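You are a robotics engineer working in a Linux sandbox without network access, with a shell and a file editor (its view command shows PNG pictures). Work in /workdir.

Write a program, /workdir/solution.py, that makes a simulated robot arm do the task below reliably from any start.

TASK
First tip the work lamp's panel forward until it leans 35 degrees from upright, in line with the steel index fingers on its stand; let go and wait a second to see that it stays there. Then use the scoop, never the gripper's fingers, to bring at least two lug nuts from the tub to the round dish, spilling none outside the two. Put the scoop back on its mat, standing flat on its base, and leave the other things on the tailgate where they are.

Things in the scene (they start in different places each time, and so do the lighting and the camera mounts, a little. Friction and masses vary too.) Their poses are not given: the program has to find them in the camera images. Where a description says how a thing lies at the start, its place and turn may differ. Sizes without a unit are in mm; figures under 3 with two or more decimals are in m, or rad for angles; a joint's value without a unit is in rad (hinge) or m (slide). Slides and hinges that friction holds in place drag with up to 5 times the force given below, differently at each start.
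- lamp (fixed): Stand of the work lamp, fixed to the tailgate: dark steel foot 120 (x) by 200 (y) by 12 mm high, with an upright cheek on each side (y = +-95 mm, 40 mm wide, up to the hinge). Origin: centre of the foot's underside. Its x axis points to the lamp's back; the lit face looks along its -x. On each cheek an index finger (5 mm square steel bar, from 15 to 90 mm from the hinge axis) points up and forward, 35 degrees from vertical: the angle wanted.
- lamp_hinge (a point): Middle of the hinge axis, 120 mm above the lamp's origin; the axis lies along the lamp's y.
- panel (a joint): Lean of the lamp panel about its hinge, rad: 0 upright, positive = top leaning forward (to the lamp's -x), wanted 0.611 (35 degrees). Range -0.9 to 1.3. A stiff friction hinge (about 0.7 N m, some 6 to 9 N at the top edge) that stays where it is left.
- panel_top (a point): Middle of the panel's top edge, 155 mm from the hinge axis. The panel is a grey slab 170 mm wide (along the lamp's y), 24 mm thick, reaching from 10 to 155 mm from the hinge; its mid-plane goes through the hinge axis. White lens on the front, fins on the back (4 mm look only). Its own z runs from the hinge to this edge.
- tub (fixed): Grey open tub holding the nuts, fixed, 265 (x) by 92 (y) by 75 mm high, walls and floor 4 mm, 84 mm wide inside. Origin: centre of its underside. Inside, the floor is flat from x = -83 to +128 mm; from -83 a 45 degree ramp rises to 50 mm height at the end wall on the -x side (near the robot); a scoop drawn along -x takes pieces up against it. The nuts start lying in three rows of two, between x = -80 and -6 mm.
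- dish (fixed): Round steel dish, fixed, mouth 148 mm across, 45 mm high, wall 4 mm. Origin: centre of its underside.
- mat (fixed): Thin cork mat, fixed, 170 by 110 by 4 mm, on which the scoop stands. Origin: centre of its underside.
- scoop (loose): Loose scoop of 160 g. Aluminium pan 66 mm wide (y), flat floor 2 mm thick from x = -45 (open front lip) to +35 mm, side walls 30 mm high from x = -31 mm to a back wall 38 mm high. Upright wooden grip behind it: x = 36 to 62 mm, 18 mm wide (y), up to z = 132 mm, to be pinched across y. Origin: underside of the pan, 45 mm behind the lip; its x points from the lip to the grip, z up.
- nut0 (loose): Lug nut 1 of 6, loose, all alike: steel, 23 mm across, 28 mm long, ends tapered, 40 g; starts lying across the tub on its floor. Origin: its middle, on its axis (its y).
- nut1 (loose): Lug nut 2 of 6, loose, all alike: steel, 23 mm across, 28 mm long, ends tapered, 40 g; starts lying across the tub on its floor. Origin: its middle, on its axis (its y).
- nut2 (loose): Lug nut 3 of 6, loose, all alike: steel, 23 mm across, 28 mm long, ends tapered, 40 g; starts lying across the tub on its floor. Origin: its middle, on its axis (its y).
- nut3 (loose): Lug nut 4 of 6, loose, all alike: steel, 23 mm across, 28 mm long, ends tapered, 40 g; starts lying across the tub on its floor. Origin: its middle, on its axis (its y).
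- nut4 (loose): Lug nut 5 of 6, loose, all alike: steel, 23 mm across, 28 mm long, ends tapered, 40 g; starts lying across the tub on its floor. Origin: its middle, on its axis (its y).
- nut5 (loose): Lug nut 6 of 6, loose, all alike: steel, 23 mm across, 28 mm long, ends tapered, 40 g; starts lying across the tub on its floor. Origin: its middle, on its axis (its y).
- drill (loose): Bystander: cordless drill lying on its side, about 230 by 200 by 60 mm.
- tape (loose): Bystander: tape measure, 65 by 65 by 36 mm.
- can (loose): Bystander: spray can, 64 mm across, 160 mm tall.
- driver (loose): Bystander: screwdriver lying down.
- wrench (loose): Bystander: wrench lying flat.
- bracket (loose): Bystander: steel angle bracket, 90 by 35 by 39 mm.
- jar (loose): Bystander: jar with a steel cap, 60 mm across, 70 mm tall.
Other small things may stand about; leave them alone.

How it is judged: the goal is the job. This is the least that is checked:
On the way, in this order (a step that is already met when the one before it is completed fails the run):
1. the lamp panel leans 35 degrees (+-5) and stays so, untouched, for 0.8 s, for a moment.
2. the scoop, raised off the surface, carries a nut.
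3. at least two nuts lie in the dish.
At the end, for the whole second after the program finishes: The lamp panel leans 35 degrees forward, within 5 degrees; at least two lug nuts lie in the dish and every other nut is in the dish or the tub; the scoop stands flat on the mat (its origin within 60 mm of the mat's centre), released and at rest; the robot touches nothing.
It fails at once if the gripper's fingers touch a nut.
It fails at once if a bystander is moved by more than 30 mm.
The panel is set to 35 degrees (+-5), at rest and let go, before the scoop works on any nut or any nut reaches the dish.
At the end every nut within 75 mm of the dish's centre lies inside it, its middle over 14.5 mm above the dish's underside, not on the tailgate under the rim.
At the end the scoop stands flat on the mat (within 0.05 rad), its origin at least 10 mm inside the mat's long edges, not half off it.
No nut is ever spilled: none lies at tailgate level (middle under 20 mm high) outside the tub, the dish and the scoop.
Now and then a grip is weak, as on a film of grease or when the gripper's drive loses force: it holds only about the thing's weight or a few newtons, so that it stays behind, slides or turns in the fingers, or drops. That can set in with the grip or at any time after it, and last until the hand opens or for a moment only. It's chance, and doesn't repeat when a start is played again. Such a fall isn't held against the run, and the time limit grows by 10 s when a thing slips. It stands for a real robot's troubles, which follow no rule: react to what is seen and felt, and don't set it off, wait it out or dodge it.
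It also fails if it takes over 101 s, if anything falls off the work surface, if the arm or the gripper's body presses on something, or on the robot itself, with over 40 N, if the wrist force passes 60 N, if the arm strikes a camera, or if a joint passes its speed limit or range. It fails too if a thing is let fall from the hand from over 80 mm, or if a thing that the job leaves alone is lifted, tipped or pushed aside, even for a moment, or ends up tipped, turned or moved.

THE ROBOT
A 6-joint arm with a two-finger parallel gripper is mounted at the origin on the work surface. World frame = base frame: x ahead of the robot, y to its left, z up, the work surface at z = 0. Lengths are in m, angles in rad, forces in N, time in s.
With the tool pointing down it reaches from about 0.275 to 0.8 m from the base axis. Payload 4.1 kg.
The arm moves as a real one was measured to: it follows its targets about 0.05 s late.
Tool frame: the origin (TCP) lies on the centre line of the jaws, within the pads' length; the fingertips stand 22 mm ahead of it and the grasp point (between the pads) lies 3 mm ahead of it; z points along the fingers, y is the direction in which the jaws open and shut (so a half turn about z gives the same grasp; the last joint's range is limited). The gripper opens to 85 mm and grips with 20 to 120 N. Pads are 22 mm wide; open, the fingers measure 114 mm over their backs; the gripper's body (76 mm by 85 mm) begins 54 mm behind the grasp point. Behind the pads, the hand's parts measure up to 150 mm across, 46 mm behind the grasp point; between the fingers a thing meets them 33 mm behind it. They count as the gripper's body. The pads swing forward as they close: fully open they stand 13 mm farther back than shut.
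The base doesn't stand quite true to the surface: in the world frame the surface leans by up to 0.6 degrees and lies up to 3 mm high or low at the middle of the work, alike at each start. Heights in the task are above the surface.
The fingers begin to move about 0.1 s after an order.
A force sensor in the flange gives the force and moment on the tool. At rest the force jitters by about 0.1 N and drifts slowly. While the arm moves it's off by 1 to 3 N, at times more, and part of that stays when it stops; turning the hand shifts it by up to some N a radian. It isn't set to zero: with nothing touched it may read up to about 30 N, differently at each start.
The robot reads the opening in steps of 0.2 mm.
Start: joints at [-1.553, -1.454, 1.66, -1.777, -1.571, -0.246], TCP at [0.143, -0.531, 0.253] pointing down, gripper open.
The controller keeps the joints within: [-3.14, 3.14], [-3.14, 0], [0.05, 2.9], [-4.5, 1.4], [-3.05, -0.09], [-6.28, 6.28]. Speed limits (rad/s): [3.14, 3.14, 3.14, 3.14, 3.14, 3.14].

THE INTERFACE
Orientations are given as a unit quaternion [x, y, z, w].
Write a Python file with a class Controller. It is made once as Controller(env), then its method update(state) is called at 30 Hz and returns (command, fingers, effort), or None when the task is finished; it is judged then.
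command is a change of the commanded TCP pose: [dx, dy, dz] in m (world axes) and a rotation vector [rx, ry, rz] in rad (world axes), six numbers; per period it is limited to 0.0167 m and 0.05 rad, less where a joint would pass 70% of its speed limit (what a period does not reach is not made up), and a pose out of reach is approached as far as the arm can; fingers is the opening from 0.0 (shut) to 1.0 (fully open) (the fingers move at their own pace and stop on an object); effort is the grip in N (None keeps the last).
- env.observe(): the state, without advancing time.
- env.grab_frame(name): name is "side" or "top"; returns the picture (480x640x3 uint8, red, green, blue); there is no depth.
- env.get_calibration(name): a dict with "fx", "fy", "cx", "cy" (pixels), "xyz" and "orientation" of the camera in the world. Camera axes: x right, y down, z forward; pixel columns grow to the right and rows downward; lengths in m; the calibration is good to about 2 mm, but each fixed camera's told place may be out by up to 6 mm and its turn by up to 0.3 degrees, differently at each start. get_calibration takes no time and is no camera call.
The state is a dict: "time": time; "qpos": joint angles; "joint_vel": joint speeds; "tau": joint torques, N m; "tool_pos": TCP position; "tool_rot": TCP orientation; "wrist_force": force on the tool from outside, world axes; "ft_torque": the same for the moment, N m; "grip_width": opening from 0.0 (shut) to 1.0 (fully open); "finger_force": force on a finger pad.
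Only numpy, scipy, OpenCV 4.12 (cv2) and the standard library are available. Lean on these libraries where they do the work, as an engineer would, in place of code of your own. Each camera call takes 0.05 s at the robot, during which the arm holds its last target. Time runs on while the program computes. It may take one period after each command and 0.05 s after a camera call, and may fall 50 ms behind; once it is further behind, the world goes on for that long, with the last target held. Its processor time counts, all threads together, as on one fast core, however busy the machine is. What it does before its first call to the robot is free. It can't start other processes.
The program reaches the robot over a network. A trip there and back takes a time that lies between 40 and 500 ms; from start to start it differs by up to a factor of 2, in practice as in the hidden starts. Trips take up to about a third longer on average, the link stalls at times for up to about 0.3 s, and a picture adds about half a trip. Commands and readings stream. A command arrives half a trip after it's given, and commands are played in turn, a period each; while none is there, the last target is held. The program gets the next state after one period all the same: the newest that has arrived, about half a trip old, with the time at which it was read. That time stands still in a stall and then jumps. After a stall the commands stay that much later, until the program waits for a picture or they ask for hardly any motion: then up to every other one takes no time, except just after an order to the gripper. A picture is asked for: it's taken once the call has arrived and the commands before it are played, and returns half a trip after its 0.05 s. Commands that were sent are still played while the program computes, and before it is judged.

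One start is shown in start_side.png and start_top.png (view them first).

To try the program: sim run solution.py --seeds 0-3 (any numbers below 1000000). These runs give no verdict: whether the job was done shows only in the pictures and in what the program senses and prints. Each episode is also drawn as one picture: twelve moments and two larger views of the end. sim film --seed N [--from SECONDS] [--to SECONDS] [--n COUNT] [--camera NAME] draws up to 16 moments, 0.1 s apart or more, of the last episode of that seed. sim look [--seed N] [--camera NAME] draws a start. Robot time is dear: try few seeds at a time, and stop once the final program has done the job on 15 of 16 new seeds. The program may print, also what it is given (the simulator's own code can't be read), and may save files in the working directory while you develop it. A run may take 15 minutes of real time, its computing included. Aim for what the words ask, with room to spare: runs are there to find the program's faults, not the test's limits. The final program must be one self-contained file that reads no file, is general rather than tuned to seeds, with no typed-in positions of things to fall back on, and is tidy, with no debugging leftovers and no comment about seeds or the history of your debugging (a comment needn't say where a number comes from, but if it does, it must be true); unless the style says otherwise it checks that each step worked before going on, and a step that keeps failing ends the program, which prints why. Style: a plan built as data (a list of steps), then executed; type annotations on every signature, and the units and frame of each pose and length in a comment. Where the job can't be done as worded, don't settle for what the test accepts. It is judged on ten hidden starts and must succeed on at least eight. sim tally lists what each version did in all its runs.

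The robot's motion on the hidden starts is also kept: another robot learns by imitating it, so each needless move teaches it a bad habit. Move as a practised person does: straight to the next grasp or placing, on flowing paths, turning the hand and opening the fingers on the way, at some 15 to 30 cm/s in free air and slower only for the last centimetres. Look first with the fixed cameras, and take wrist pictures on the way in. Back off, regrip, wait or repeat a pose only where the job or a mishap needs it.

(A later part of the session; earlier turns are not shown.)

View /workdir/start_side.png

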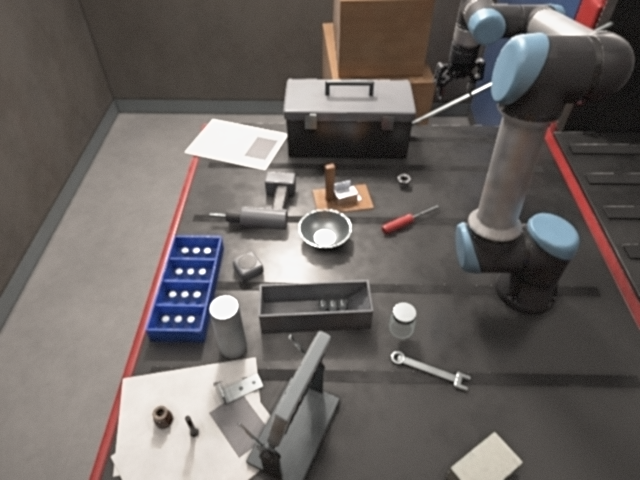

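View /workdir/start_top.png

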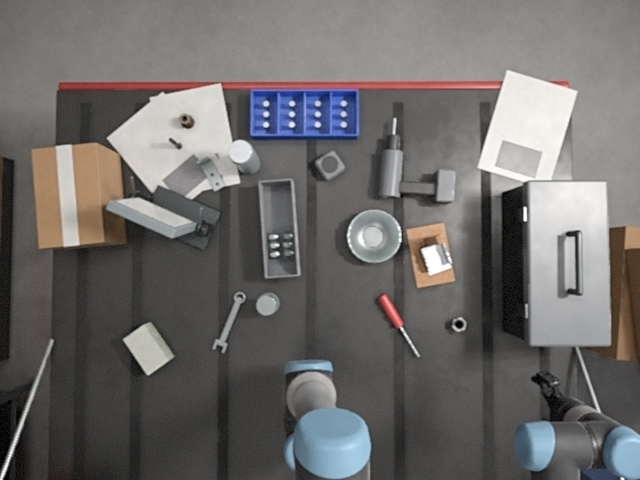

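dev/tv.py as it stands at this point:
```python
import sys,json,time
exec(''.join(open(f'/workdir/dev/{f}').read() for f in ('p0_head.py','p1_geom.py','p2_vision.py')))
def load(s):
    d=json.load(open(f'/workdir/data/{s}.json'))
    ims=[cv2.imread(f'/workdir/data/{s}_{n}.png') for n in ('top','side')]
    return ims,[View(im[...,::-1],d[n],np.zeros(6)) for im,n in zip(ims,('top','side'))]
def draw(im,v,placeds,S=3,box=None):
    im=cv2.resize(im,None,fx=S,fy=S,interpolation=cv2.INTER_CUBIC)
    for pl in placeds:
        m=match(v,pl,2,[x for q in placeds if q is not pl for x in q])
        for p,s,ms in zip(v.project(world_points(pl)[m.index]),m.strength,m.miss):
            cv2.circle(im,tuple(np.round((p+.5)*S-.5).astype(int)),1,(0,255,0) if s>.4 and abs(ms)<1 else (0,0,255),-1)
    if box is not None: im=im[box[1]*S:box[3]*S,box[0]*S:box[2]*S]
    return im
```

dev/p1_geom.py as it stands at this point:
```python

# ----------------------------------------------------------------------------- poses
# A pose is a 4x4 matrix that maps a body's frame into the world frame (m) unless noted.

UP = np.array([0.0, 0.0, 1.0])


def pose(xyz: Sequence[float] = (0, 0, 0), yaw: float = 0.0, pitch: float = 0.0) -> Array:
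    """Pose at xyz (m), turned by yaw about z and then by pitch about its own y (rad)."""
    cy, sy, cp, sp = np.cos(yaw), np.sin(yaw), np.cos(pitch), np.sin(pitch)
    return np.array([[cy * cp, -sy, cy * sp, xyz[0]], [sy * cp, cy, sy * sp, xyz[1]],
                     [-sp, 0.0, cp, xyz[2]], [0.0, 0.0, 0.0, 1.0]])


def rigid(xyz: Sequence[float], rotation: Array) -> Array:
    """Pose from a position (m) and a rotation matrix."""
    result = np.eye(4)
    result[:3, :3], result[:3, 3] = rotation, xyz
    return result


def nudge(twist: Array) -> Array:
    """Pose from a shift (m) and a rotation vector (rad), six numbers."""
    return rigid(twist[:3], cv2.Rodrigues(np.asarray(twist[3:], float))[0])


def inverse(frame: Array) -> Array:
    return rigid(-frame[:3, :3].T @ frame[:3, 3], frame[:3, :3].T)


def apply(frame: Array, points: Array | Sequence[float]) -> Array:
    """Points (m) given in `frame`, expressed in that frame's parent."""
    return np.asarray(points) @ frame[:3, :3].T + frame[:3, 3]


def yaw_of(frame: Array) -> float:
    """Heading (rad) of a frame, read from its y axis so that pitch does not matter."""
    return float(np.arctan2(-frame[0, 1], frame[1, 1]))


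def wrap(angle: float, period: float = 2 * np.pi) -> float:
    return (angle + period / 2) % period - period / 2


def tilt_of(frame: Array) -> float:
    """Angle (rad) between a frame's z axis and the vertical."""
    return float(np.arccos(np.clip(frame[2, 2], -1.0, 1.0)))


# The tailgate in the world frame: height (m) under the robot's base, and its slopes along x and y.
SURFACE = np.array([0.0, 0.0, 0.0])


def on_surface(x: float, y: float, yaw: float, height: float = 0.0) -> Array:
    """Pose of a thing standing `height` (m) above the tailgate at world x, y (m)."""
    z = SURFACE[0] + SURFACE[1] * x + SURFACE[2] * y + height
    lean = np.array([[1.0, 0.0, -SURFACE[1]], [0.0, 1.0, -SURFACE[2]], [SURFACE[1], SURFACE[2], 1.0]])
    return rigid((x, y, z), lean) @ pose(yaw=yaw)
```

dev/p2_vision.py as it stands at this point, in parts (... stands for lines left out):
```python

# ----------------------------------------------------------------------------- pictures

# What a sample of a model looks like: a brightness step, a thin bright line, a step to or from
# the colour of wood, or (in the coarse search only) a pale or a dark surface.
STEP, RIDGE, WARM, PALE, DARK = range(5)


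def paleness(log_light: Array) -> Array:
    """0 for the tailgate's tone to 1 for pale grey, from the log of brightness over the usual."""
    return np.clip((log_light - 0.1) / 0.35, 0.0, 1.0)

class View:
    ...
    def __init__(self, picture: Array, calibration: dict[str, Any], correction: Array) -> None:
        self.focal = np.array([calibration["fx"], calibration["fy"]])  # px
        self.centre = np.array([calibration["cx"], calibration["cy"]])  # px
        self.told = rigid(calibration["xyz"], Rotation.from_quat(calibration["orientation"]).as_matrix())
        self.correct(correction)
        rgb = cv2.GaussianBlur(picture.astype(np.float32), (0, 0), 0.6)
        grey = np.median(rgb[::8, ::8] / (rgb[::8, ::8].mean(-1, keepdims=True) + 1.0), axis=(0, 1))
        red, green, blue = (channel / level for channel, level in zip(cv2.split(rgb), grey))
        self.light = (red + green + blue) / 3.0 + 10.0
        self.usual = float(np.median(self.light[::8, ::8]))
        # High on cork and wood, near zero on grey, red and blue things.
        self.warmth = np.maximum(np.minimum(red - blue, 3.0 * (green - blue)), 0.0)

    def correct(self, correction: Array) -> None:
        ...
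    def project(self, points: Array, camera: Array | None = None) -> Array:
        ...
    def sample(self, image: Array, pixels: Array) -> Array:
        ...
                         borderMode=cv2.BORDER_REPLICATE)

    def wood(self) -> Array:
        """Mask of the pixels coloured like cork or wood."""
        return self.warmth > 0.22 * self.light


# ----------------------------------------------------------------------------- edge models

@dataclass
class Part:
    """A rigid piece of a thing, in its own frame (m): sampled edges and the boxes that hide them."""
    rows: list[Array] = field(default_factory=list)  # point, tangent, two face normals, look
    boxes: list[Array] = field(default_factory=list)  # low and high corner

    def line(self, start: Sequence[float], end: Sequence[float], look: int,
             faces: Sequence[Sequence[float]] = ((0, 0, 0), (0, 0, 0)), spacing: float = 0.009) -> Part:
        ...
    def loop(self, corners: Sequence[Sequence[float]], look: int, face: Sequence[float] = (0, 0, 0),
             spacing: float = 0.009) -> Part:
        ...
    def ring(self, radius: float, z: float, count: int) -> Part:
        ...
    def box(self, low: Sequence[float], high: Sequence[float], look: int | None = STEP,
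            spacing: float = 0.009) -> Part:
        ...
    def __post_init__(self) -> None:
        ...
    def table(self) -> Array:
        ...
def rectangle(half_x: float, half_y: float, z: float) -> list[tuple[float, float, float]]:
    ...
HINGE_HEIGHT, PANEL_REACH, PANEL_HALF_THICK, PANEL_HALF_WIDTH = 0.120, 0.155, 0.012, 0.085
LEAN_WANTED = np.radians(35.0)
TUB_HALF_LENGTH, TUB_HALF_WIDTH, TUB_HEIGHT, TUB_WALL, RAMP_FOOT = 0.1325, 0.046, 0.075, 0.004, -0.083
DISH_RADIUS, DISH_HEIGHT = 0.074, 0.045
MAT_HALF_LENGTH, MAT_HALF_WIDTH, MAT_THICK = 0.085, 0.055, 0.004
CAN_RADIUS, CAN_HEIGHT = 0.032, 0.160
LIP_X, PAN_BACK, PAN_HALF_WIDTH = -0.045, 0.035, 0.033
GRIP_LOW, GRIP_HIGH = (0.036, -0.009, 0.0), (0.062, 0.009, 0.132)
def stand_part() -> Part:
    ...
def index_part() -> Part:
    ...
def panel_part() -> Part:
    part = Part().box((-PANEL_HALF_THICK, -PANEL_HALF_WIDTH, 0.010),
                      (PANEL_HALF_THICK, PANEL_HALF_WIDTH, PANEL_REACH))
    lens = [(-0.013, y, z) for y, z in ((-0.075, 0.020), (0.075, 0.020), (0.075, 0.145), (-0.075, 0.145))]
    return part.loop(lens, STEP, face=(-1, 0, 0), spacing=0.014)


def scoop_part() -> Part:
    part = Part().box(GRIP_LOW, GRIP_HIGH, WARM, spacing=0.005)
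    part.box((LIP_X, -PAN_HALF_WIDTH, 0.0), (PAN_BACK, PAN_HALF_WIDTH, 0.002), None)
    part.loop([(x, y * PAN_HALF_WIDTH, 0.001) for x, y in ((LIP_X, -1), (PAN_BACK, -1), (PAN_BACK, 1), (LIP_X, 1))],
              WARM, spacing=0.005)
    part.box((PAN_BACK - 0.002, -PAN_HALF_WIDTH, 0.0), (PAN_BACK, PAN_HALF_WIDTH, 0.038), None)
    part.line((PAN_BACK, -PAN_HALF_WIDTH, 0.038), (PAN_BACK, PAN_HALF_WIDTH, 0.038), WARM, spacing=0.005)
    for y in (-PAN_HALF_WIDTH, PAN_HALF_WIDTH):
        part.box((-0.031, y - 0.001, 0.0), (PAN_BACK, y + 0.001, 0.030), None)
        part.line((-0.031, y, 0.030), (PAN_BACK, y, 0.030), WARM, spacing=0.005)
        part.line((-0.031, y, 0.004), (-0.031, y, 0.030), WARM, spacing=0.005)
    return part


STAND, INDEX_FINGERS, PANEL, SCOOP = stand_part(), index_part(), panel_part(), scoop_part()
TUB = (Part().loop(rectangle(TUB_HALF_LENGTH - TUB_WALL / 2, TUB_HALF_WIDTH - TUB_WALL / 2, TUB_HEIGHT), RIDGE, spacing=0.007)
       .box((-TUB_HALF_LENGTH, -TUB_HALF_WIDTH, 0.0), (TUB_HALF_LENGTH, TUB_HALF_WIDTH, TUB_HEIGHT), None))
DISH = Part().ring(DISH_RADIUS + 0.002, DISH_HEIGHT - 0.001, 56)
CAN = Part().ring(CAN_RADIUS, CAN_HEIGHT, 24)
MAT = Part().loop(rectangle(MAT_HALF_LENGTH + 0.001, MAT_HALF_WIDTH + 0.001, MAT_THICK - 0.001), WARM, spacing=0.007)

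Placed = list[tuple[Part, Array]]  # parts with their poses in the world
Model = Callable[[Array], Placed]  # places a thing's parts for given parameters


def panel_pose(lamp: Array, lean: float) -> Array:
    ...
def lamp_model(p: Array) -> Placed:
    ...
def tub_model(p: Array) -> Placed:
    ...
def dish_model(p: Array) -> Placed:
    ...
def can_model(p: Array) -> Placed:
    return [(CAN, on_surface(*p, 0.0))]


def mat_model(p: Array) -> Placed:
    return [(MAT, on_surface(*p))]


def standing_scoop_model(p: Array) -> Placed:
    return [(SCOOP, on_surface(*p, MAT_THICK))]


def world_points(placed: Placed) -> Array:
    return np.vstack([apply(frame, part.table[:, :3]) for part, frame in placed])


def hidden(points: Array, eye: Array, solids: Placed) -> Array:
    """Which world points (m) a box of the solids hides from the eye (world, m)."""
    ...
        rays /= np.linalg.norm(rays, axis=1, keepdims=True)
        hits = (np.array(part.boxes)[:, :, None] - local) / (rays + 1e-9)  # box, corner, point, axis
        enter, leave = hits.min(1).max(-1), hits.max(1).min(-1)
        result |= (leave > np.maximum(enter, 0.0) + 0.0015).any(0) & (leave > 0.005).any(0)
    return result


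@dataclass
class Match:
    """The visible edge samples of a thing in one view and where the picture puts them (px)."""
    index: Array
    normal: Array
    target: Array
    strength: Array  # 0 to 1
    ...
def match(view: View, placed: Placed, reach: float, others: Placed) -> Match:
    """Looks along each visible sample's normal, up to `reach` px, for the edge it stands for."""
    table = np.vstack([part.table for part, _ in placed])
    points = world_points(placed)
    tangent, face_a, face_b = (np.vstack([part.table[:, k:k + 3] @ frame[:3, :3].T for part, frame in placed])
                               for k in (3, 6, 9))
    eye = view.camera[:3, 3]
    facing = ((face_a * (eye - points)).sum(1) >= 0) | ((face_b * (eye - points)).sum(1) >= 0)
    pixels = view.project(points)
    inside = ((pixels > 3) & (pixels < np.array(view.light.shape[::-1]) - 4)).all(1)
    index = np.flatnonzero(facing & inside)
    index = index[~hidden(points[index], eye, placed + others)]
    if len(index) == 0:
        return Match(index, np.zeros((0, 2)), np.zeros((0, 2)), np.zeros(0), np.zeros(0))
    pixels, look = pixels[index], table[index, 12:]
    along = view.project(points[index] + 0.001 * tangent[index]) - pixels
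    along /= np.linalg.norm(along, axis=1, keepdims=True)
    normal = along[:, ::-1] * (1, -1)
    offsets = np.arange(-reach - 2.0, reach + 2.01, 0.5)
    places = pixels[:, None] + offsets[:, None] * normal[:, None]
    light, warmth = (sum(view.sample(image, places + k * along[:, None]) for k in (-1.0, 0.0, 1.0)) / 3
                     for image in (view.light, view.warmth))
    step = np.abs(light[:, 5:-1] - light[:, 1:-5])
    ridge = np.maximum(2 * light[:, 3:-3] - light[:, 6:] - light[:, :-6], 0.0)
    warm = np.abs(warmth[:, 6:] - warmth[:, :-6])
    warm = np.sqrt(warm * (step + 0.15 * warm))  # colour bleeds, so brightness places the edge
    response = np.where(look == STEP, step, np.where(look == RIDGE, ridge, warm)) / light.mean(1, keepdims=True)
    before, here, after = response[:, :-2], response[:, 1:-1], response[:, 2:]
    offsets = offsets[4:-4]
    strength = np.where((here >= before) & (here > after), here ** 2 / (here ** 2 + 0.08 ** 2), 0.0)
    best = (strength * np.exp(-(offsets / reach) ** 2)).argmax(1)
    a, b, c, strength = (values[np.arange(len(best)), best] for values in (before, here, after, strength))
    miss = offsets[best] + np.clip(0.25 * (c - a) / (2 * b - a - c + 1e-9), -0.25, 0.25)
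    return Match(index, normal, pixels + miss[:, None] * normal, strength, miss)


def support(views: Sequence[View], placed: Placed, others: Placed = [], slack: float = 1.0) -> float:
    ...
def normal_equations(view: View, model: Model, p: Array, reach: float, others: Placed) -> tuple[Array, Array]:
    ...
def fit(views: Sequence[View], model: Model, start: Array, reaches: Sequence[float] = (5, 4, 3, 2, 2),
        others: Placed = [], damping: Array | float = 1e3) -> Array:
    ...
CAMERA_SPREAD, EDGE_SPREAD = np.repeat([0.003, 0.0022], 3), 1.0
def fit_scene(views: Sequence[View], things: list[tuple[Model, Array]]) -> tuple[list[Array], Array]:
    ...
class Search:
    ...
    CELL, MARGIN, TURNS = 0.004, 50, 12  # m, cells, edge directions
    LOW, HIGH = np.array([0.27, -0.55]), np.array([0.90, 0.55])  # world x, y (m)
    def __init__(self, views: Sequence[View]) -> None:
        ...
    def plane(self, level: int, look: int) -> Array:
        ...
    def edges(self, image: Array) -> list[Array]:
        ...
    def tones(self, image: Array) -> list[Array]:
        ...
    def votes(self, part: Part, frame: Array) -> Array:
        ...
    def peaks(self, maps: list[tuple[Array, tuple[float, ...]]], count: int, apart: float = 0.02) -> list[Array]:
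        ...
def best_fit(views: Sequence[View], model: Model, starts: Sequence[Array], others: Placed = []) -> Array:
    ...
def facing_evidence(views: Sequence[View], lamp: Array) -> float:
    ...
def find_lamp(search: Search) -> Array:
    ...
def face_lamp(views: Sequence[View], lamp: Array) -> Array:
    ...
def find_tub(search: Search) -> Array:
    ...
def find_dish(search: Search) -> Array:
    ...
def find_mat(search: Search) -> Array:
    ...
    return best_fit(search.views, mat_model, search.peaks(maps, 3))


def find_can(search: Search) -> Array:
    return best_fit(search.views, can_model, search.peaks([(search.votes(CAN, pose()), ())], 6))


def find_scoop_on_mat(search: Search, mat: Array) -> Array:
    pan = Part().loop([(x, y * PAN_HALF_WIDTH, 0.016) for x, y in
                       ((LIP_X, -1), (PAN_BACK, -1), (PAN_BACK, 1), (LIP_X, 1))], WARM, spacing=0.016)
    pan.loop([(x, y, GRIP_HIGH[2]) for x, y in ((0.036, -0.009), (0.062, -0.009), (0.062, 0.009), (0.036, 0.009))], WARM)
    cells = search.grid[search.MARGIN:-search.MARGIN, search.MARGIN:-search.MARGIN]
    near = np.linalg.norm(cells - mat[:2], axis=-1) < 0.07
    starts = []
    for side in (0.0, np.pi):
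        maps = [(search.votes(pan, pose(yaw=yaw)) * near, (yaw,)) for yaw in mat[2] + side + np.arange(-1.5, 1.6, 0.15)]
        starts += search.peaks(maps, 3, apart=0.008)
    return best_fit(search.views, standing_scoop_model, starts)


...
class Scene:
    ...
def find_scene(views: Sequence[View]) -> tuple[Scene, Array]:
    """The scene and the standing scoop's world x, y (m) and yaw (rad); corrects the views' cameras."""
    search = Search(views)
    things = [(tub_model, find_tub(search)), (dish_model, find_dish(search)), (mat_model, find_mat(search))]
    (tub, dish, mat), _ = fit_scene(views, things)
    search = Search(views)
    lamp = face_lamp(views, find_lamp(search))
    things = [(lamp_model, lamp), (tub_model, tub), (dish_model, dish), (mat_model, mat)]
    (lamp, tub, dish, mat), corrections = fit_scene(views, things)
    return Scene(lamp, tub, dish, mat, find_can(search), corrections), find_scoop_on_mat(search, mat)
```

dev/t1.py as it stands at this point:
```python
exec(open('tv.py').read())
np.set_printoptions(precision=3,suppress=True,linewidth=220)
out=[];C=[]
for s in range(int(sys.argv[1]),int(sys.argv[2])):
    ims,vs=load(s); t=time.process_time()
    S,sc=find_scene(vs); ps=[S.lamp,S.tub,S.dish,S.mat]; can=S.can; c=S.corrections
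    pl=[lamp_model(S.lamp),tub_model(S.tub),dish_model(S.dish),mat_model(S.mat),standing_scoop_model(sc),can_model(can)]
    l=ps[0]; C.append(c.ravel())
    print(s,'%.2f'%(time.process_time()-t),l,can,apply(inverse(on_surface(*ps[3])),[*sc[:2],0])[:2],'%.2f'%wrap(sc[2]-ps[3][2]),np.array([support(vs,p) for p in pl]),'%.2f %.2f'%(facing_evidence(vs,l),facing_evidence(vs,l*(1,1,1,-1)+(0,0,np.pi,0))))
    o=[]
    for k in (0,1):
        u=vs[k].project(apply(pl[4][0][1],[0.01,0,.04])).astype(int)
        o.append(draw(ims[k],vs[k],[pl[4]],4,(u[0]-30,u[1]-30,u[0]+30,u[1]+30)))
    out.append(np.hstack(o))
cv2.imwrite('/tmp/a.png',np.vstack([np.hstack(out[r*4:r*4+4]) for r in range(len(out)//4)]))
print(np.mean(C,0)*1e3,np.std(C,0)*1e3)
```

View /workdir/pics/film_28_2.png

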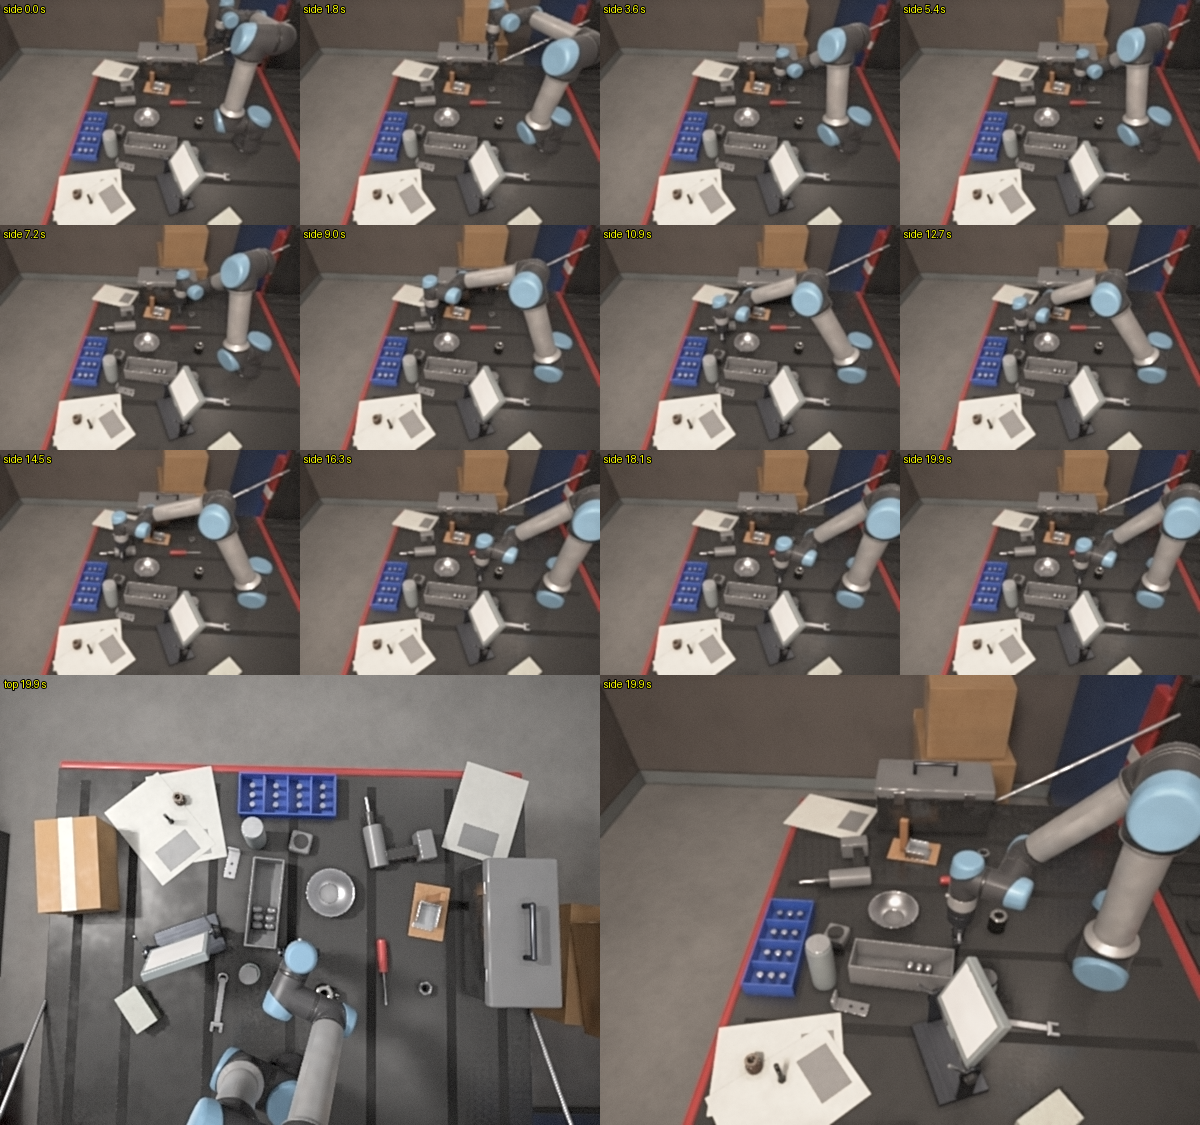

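```bash
cd /workdir/dev; python3 - <<'E'
s=open('p1_geom.py').read()
s=s.replace('''# The tailgate in the world frame: height (m) under the robot's base, and its slopes along x and y.
SURFACE = np.array([0.0, 0.0, 0.0])''','''# How the base stands to the tailgate, measured by touch: the surface's height (m) at the base axis
# and its slopes along world x and y.
SURFACE = np.array([-0.0035, 0.0021, -0.0075])''')
open('p1_geom.py','w').write(s)
s=open('p2_vision.py').read()
a=s.index("def find_scoop_on_mat"); b=s.index("@dataclass\nclass Scene")
s=s[:a]+'''# ----------------------------------------------------------------------------- the scoop

GRIP_MIDDLE = np.add(GRIP_LOW, GRIP_HIGH) / 2  # scoop frame, m
PAN_SPOTS = np.array([[x, y, 0.016] for x in (-0.025, 0.0, 0.022) for y in (-0.022, 0.0, 0.022)])  # scoop frame, m


def grip_evidence(views: Sequence[View], middles: Array, axes: Array) -> Array:
    """For grips at world places (m) along unit axes: wood colour on them, less that just beside them."""
    along = np.array([-0.055, -0.035, -0.012, 0.012, 0.035, 0.055])[:, None]
    on = middles[:, None] + along * axes[:, None]
    ends = middles[:, None] + np.array([[-0.088], [0.088]]) * axes[:, None]
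    scores = []
    for view in views:
        across = np.cross(middles - view.camera[:3, 3], axes)
        across *= 0.026 / (np.linalg.norm(across, axis=1, keepdims=True) + 1e-9)
        beside = np.concatenate([on + across[:, None], on - across[:, None], ends, ends], axis=1)
        scores.append(view.sample(view.wood, view.project(on)).mean(1)
                      - 0.6 * view.sample(view.wood, view.project(beside)).mean(1))
    return np.mean(scores, axis=0) + np.min(scores, axis=0)


def scoop_evidence(views: Sequence[View], scoop: Array, others: Placed, slack: float = 1.5) -> float:
    """Edge support for a scoop pose, less the wood colour found where its pan should be."""
    stained = np.mean([view.sample(view.wood, view.project(apply(scoop, PAN_SPOTS)[None])) for view in views])
    return support(views, [(SCOOP, scoop)], others, slack) - 0.25 * stained


def grid_around(centre: Array, reach: float, cell: float) -> Array:
    """World x, y (m) of a square grid."""
    steps = np.arange(-reach, reach + cell / 2, cell)
    return centre[:2] + np.stack(np.meshgrid(steps, steps), -1).reshape(-1, 2)


def distinct_best(scores: Array, keys: Array, apart: float, count: int) -> list[int]:
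    """Indices of the best scores whose keys lie at least `apart` from each other."""
    scores, chosen = scores.copy(), []
    for _ in range(count):
        chosen.append(int(scores.argmax()))
        scores[np.linalg.norm(keys - keys[chosen[-1]], axis=1) < apart] = -np.inf
    return chosen


def find_standing_scoop(views: Sequence[View], near: Array, height: float, others: Placed) -> Array:
    """World pose of the scoop standing `height` (m) above the tailgate, near world x, y (m)."""
    def model(p: Array) -> Placed:
        return [(SCOOP, on_surface(*p, height) @ pose((-GRIP_MIDDLE[0], 0.0, 0.0)))]

    places = grid_around(near, 0.11, 0.004)
    middles = np.c_[places, np.full(len(places), on_surface(*near[:2], 0.0, height + GRIP_MIDDLE[2])[2, 3])]
    scores = grip_evidence(views, middles, np.tile(UP, (len(places), 1)))
    starts = [np.r_[places[i], yaw] for i in distinct_best(scores, places, 0.01, 4) for yaw in np.arange(-3.0, 3.2, 0.3)]
    starts.sort(key=lambda p: -scoop_evidence(views, model(p)[0][1], [], slack=2.5))
    fits = [model(fit(views, model, p, (5, 4, 3, 2, 2), others))[0][1] for p in starts[:6]]
    return max(fits, key=lambda scoop: scoop_evidence(views, scoop, others))


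'''+s[b:]
s=s.replace("find_scoop_on_mat(search, mat)","find_standing_scoop(views, mat, MAT_THICK, [])")
a=s.index("\n    def wood"); b=s.index("\n\n# ----------------------------------------------------------------------------- edge models")
s=s[:a]+s[b:]
s=s.replace("3.0 * (green - blue)), 0.0)\n","3.0 * (green - blue)), 0.0)\n        self.wood = np.clip((self.warmth / self.light - 0.1) / 0.2, 0.0, 1.0)\n")
a=s.index("def standing_scoop_model"); b=s.index("def world_points"); s=s[:a]+s[b:]
a=s.index("def scoop_part"); b=s.index("STAND, INDEX")
body=s[a:b]; l=body.split('\n'); body='\n'.join(l[:2]+[x.replace('WARM','EITHER') for x in l[2:]])
s=s[:a]+body+s[b:]
s=s.replace("STEP, RIDGE, WARM, PALE, DARK = range(5)","STEP, RIDGE, WARM, EITHER, PALE, DARK = range(6)").replace("the colour of wood, or (in","the colour of wood, either kind of step, or (in")
s=s.replace("np.where(look == STEP, step, np.where(look == RIDGE, ridge, warm))","np.choose(look.astype(int), [step, ridge, warm, np.maximum(0.7 * step, warm)])")
s=s.replace("DISH_RADIUS + 0.002,","DISH_RADIUS + 0.001,")
open('p2_vision.py','w').write(s)
s=open('t1.py').read()
s=s.replace("standing_scoop_model(sc)","[(SCOOP,sc)]").replace("[*sc[:2],0]","sc[:3,3]").replace("wrap(sc[2]-","wrap(yaw_of(sc)-")
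open('t1.py','w').write(s)
E
OPENBLAS_NUM_THREADS=1 python3 t1.py 0 24
```

View /tmp/a.png

```text
0 1.51 [0.523 0.281 3.178 0.041] [0.688 0.143] [-0.011 -0.015] 0.01 [0.641 0.89  0.913 0.793 0.632 0.682] 1.23 0.13
1 1.62 [ 0.578  0.259  3.037 -0.341] [0.879 0.249] [-0.002 -0.008] 0.10 [0.626 0.881 0.896 0.841 0.661 0.568] 0.49 0.12
2 1.51 [ 0.412  0.313  3.49  -0.398] [0.738 0.119] [-0.014  0.01 ] 0.03 [0.655 0.932 0.941 0.839 0.568 0.711] 0.42 0.08
3 1.63 [ 0.47   0.253  3.01  -0.515] [0.739 0.142] [ 0.008 -0.002] -0.21 [0.625 0.871 0.949 0.831 0.506 0.709] 0.50 0.18
4 1.75 [ 0.527  0.323  3.261 -0.109] [0.734 0.13 ] [ 0.014 -0.007] 0.09 [0.673 0.871 0.941 0.783 0.617 0.717] 0.60 0.14
5 1.54 [ 0.574  0.322  3.354 -0.035] [0.725 0.119] [ 0.    -0.003] 0.00 [0.682 0.921 0.94  0.839 0.478 0.663] 1.51 0.18
6 1.59 [0.498 0.309 2.768 0.181] [0.761 0.227] [-0.007  0.005] 3.00 [0.696 0.889 0.892 0.84  0.541 0.548] 3.04 0.08
7 1.54 [0.628 0.249 3.096 0.12 ] [0.737 0.055] [-0.007 -0.011] -0.01 [0.669 0.875 0.889 0.79  0.593 0.788] 3.28 0.15
8 1.61 [0.471 0.365 3.648 0.098] [0.715 0.143] [0.005 0.004] 0.17 [0.646 0.942 0.941 0.834 0.598 0.749] 2.84 0.25
9 1.60 [ 0.627  0.311  2.884 -0.031] [0.871 0.259] [-0.024 -0.011] 0.03 [0.631 0.882 0.873 0.761 0.626 0.511] 1.18 0.10
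10 1.50 [ 0.534  0.259  2.538 -0.185] [0.705 0.134] [ 0.007 -0.009] -0.09 [0.649 0.81  0.934 0.737 0.694 0.683] 0.52 0.10
11 1.84 [ 0.453  0.264  2.995 -0.471] [0.731 0.113] [0.001 0.008] 0.17 [0.688 0.935 0.96  0.851 0.555 0.69 ] 0.80 0.17
12 1.55 [ 0.575  0.267  3.089 -0.127] [0.637 0.071] [ 0.006 -0.005] 0.22 [0.647 0.896 0.919 0.74  0.618 0.778] 0.63 0.10
13 1.55 [0.378 0.346 3.155 0.068] [0.873 0.238] [0.011 0.006] -0.12 [0.67  0.871 0.884 0.755 0.516 0.539] 0.20 0.04
14 1.61 [ 0.579  0.376  3.54  -0.078] [0.746 0.195] [0.006 0.011] 0.03 [0.689 0.951 0.951 0.846 0.608 0.727] 0.88 0.30
15 1.59 [ 0.601  0.328  2.621 -0.133] [0.818 0.242] [-0.009  0.001] -0.07 [0.655 0.935 0.929 0.71  0.63  0.677] 1.24 0.18
16 1.60 [ 0.546  0.296  2.889 -0.397] [0.739 0.104] [-0.009 -0.003] 0.10 [0.633 0.93  0.868 0.67  0.639 0.724] 0.47 0.19
17 1.58 [ 0.442  0.34   3.189 -0.415] [0.693 0.137] [ 0.004 -0.013] -0.15 [0.627 0.918 0.891 0.701 0.643 0.66 ] 0.43 0.13
18 1.57 [0.376 0.369 2.708 0.176] [0.715 0.01 ] [0.008 0.002] -0.14 [0.738 0.95  0.918 0.832 0.628 0.736] 1.68 0.04
19 1.45 [ 0.559  0.383  3.208 -0.332] [0.741 0.129] [-0.001  0.003] -0.22 [0.619 0.935 0.89  0.597 0.632 0.787] 0.25 0.10
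20 1.48 [ 0.489  0.346  3.241 -0.266] [0.708 0.171] [-0.005 -0.005] -2.99 [0.707 0.95  0.935 0.775 0.58  0.657] 0.71 0.32
21 1.48 [ 0.394  0.297  3.284 -0.491] [0.725 0.126] [-0.013  0.011] -0.03 [0.611 0.87  0.93  0.851 0.615 0.754] 0.46 0.14
22 1.64 [ 0.478  0.39   3.003 -0.215] [0.683 0.181] [-0.011 -0.002] -0.04 [0.711 0.91  0.944 0.815 0.619 0.634] 0.60 0.13
23 1.46 [ 0.519  0.36   2.884 -0.025] [0.726 0.111] [ 0.006 -0.013] 0.12 [0.71  0.96  0.945 0.799 0.594 0.883] 0.55 0.17
[ 0.707 -0.26  -2.574  0.055  0.572 -0.83   0.08  -1.663 -2.732  0.235  0.332  0.856] [1.308 1.524 1.493 1.267 0.985 1.666 1.474 1.559 1.659 1.448 1.185 1.461]
```

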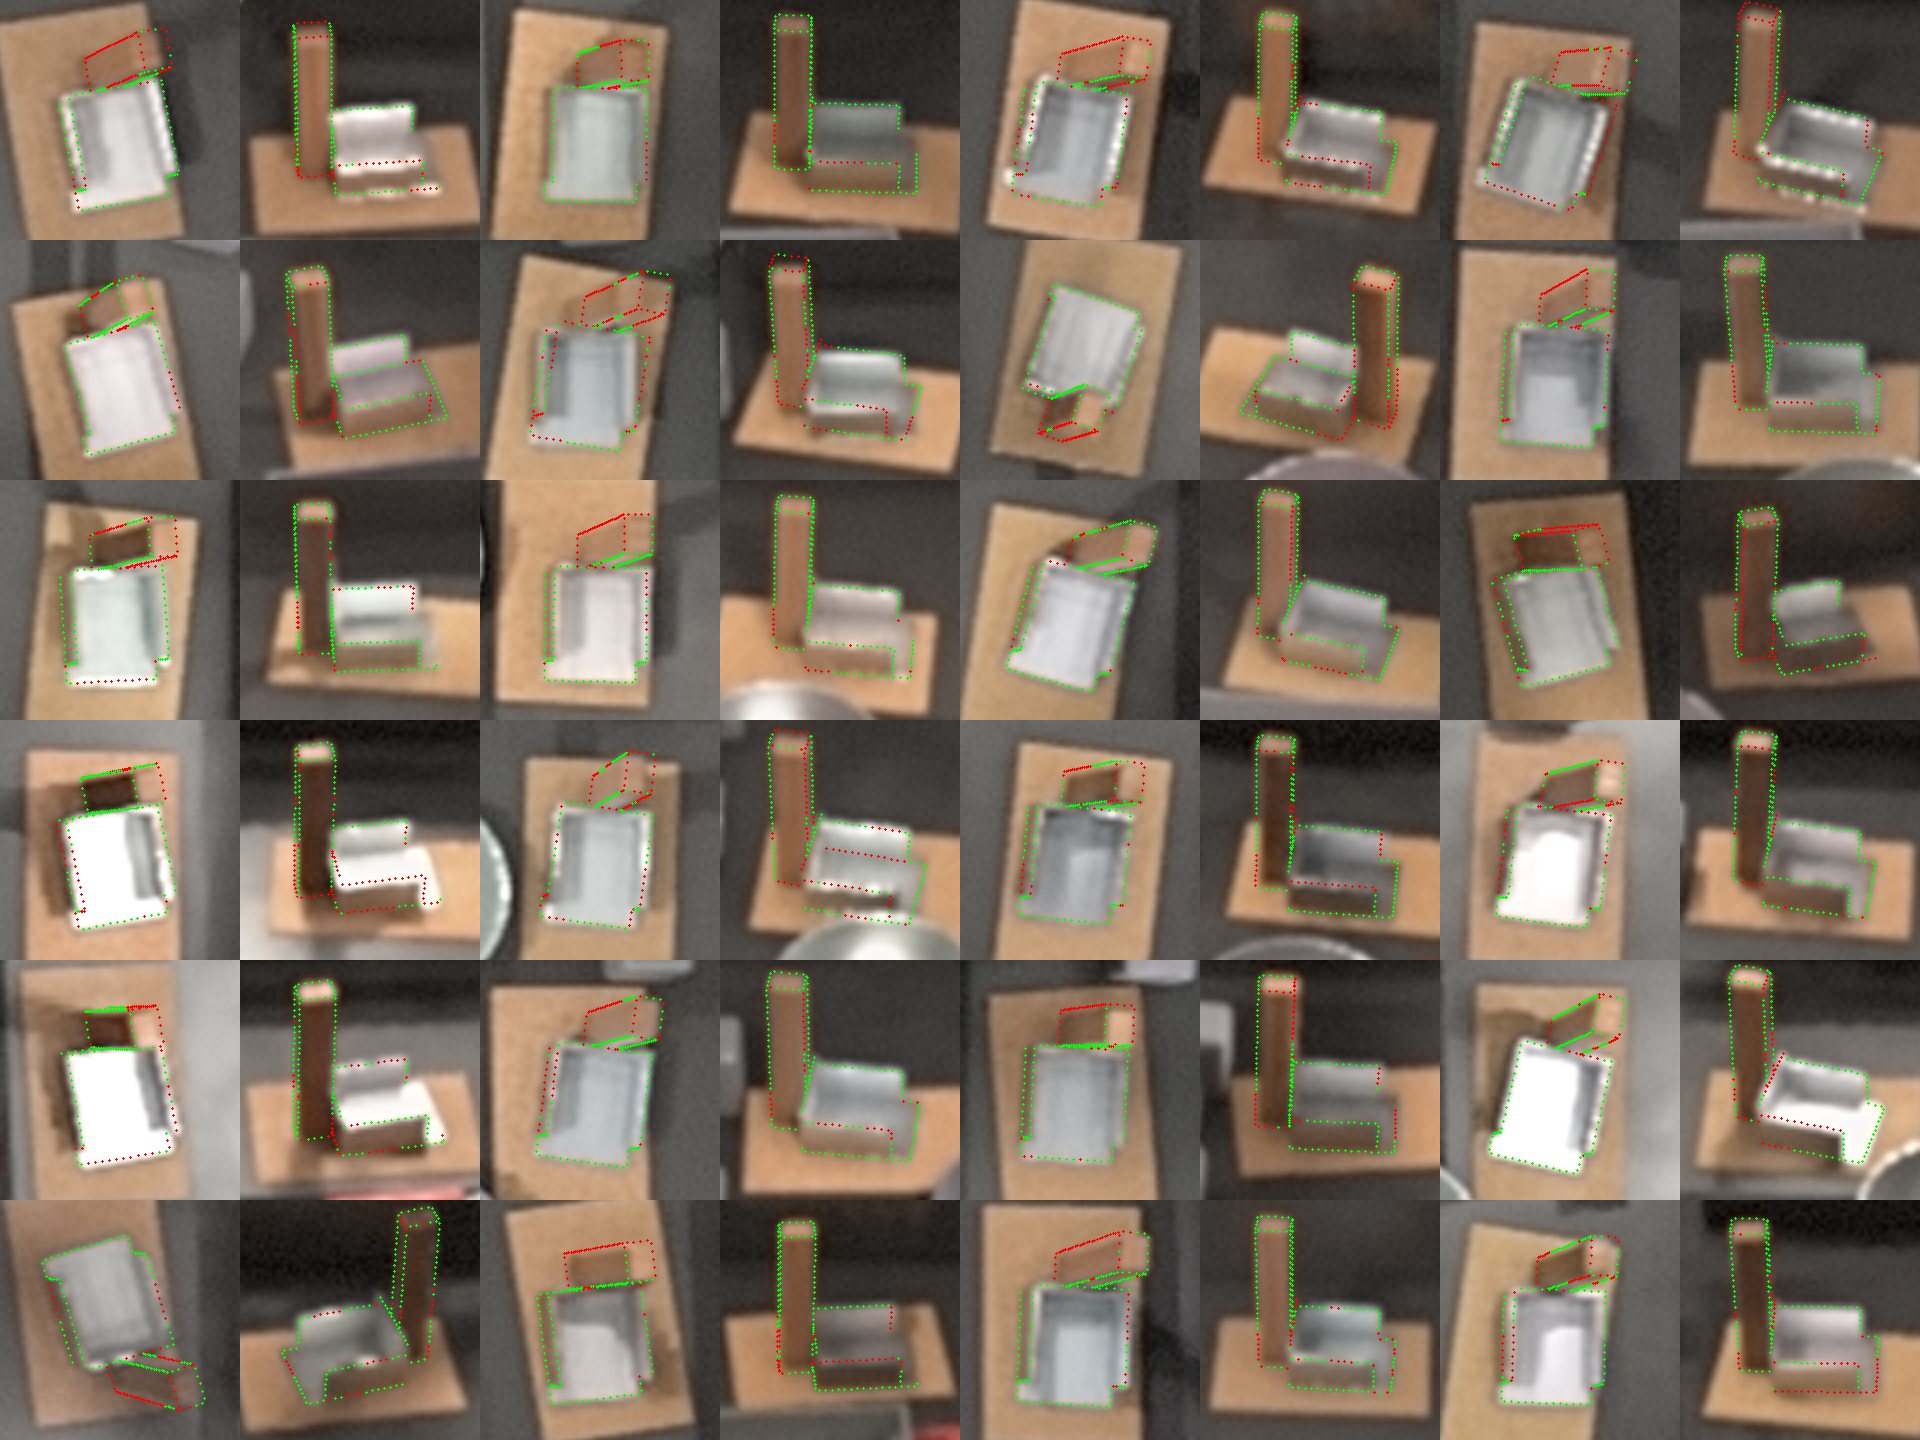

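```bash
cd /workdir/dev; python3 - <<'E'
s=open('p2_vision.py').read()
s=s.replace("EITHER","OUTLINE").replace("either kind of step, or (in","either kind of step on the outline only, or (in")
s=s.replace('''    if len(index) == 0:
''','''    if (table[:, 12] == OUTLINE).any():
        sight = points[index] - eye
        aside = np.cross(sight, tangent[index])
        aside *= 0.004 / np.linalg.norm(aside, axis=1, keepdims=True)
        inner = hidden(eye + 1.2 * (sight + aside), eye, placed) & hidden(eye + 1.2 * (sight - aside), eye, placed)
        index = index[~inner | (table[index, 12] != OUTLINE)]
    if len(index) == 0:
''')
a=s.index("def scoop_part"); b=s.index("STAND, INDEX")
s=s[:a]+'''def scoop_part() -> Part:
    part = Part().box(GRIP_LOW, GRIP_HIGH, WARM, spacing=0.006)
    half = PAN_HALF_WIDTH + 0.001  # pale metal looks a little larger than it is
    part.box((LIP_X, -half, 0.0), (PAN_BACK, half, 0.002), None)
    part.loop([(LIP_X, -half, 0.001), (PAN_BACK, -half, 0.001), (PAN_BACK, half, 0.001), (LIP_X, half, 0.001)],
              OUTLINE, spacing=0.004)
    part.box((PAN_BACK - 0.002, -half, 0.0), (PAN_BACK, half, 0.038), None)
    part.line((PAN_BACK, -half, 0.038), (PAN_BACK, half, 0.038), OUTLINE, spacing=0.004)
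    for y in (-half, half):
        part.box((-0.031, y - 0.001, 0.0), (PAN_BACK, y + 0.001, 0.030), None)
        part.line((-0.031, y, 0.031), (PAN_BACK, y, 0.031), OUTLINE, spacing=0.004)
        part.line((-0.031, y, 0.004), (-0.031, y, 0.030), OUTLINE, spacing=0.004)
    return part


'''+s[b:]
s=s.replace("np.maximum(0.7 * step, warm)","0.5 * step + warm").replace("(5, 4, 3, 2, 2), others))[0][1]","(6, 5, 4, 3, 3), others))[0][1]")
s=s.replace("MAT_HALF_LENGTH + 0.001, MAT_HALF_WIDTH + 0.001,","MAT_HALF_LENGTH + 0.0005, MAT_HALF_WIDTH + 0.0005,")
open('p2_vision.py','w').write(s)
E
OPENBLAS_NUM_THREADS=1 python3 t1.py 0 24 | cut -c1-120
```

View /tmp/a.png

```text
0 1.59 [0.523 0.282 3.178 0.041] [0.688 0.144] [-0.011 -0.011] 0.03 [0.64  0.891 0.912 0.791 0.686 0.679] 1.24 0.13
1 1.61 [ 0.578  0.259  3.037 -0.341] [0.879 0.249] [-0.002 -0.007] 0.09 [0.624 0.878 0.896 0.843 0.712 0.564] 0.49 0.13
2 1.60 [ 0.412  0.313  3.49  -0.398] [0.738 0.12 ] [-0.014  0.008] -0.00 [0.654 0.933 0.94  0.827 0.633 0.708] 0.42 0.08
3 1.62 [ 0.47   0.254  3.011 -0.515] [0.739 0.142] [0.007 0.001] -0.08 [0.62  0.873 0.949 0.822 0.573 0.709] 0.50 0.18
4 1.63 [ 0.527  0.323  3.261 -0.109] [0.734 0.131] [ 0.013 -0.007] 0.09 [0.673 0.87  0.939 0.784 0.652 0.71 ] 0.60 0.14
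5 1.57 [ 0.574  0.322  3.353 -0.033] [0.725 0.119] [-0.     0.001] 0.07 [0.679 0.92  0.937 0.834 0.588 0.66 ] 1.51 0.18
6 1.66 [0.498 0.309 2.768 0.181] [0.761 0.227] [-0.006  0.006] 2.99 [0.694 0.89  0.891 0.843 0.568 0.547] 3.03 0.08
7 1.65 [0.628 0.25  3.096 0.12 ] [0.737 0.055] [-0.007 -0.012] -0.04 [0.667 0.875 0.888 0.793 0.635 0.783] 3.28 0.15
8 1.40 [0.471 0.365 3.648 0.098] [0.715 0.143] [0.004 0.003] 0.17 [0.645 0.943 0.941 0.836 0.616 0.745] 2.85 0.25
9 1.96 [ 0.627  0.312  2.883 -0.031] [0.872 0.261] [-0.024 -0.011] 0.03 [0.63  0.881 0.87  0.77  0.664 0.537] 1.19 0.10
10 1.71 [ 0.534  0.259  2.538 -0.185] [0.706 0.135] [ 0.007 -0.008] -0.09 [0.648 0.81  0.933 0.746 0.744 0.675] 0.52 0.1
11 1.66 [ 0.453  0.265  2.995 -0.47 ] [0.731 0.114] [0.001 0.009] 0.16 [0.687 0.934 0.96  0.847 0.593 0.685] 0.79 0.17
12 1.71 [ 0.575  0.267  3.089 -0.127] [0.636 0.071] [ 0.006 -0.006] 0.21 [0.647 0.897 0.92  0.759 0.678 0.778] 0.63 0.10
13 1.55 [0.378 0.346 3.154 0.068] [0.872 0.239] [0.009 0.005] -0.03 [0.669 0.872 0.884 0.759 0.667 0.537] 0.20 0.04
14 1.59 [ 0.579  0.377  3.54  -0.078] [0.745 0.196] [0.005 0.01 ] 0.03 [0.688 0.95  0.953 0.848 0.648 0.726] 0.89 0.30
15 1.60 [ 0.601  0.329  2.621 -0.134] [0.818 0.242] [-0.009  0.001] -0.06 [0.656 0.936 0.931 0.733 0.675 0.677] 1.24 0.1
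16 1.72 [ 0.545  0.297  2.889 -0.397] [0.739 0.105] [-0.009 -0.004] 0.10 [0.632 0.93  0.87  0.688 0.655 0.72 ] 0.48 0.19
17 1.68 [ 0.442  0.341  3.189 -0.415] [0.693 0.138] [ 0.003 -0.012] -0.13 [0.626 0.918 0.889 0.696 0.708 0.658] 0.43 0.1
18 1.79 [0.376 0.369 2.708 0.176] [0.715 0.01 ] [0.007 0.003] -0.14 [0.737 0.95  0.917 0.844 0.662 0.733] 1.68 0.05
19 1.58 [ 0.559  0.383  3.208 -0.332] [0.741 0.129] [-0.002  0.003] -0.20 [0.62  0.935 0.891 0.628 0.697 0.787] 0.25 0.1
20 1.63 [ 0.489  0.347  3.241 -0.266] [0.707 0.171] [-0.005 -0.005] -3.01 [0.705 0.95  0.937 0.779 0.624 0.656] 0.71 0.3
21 1.57 [ 0.394  0.298  3.284 -0.491] [0.724 0.126] [-0.013  0.012] -0.01 [0.612 0.872 0.929 0.848 0.632 0.752] 0.46 0.1
22 1.80 [ 0.478  0.39   3.003 -0.214] [0.683 0.181] [-0.011 -0.003] -0.04 [0.71  0.91  0.944 0.806 0.671 0.632] 0.59 0.1
23 1.70 [ 0.519  0.36   2.884 -0.024] [0.726 0.111] [ 0.005 -0.009] 0.12 [0.709 0.961 0.946 0.804 0.627 0.881] 0.55 0.18
[ 0.631 -0.22  -1.767  0.051  0.16  -0.836  0.095 -1.499 -2.457 -0.017  0.366  0.871] [1.289 1.519 1.529 1.291 0.978 1.6
```

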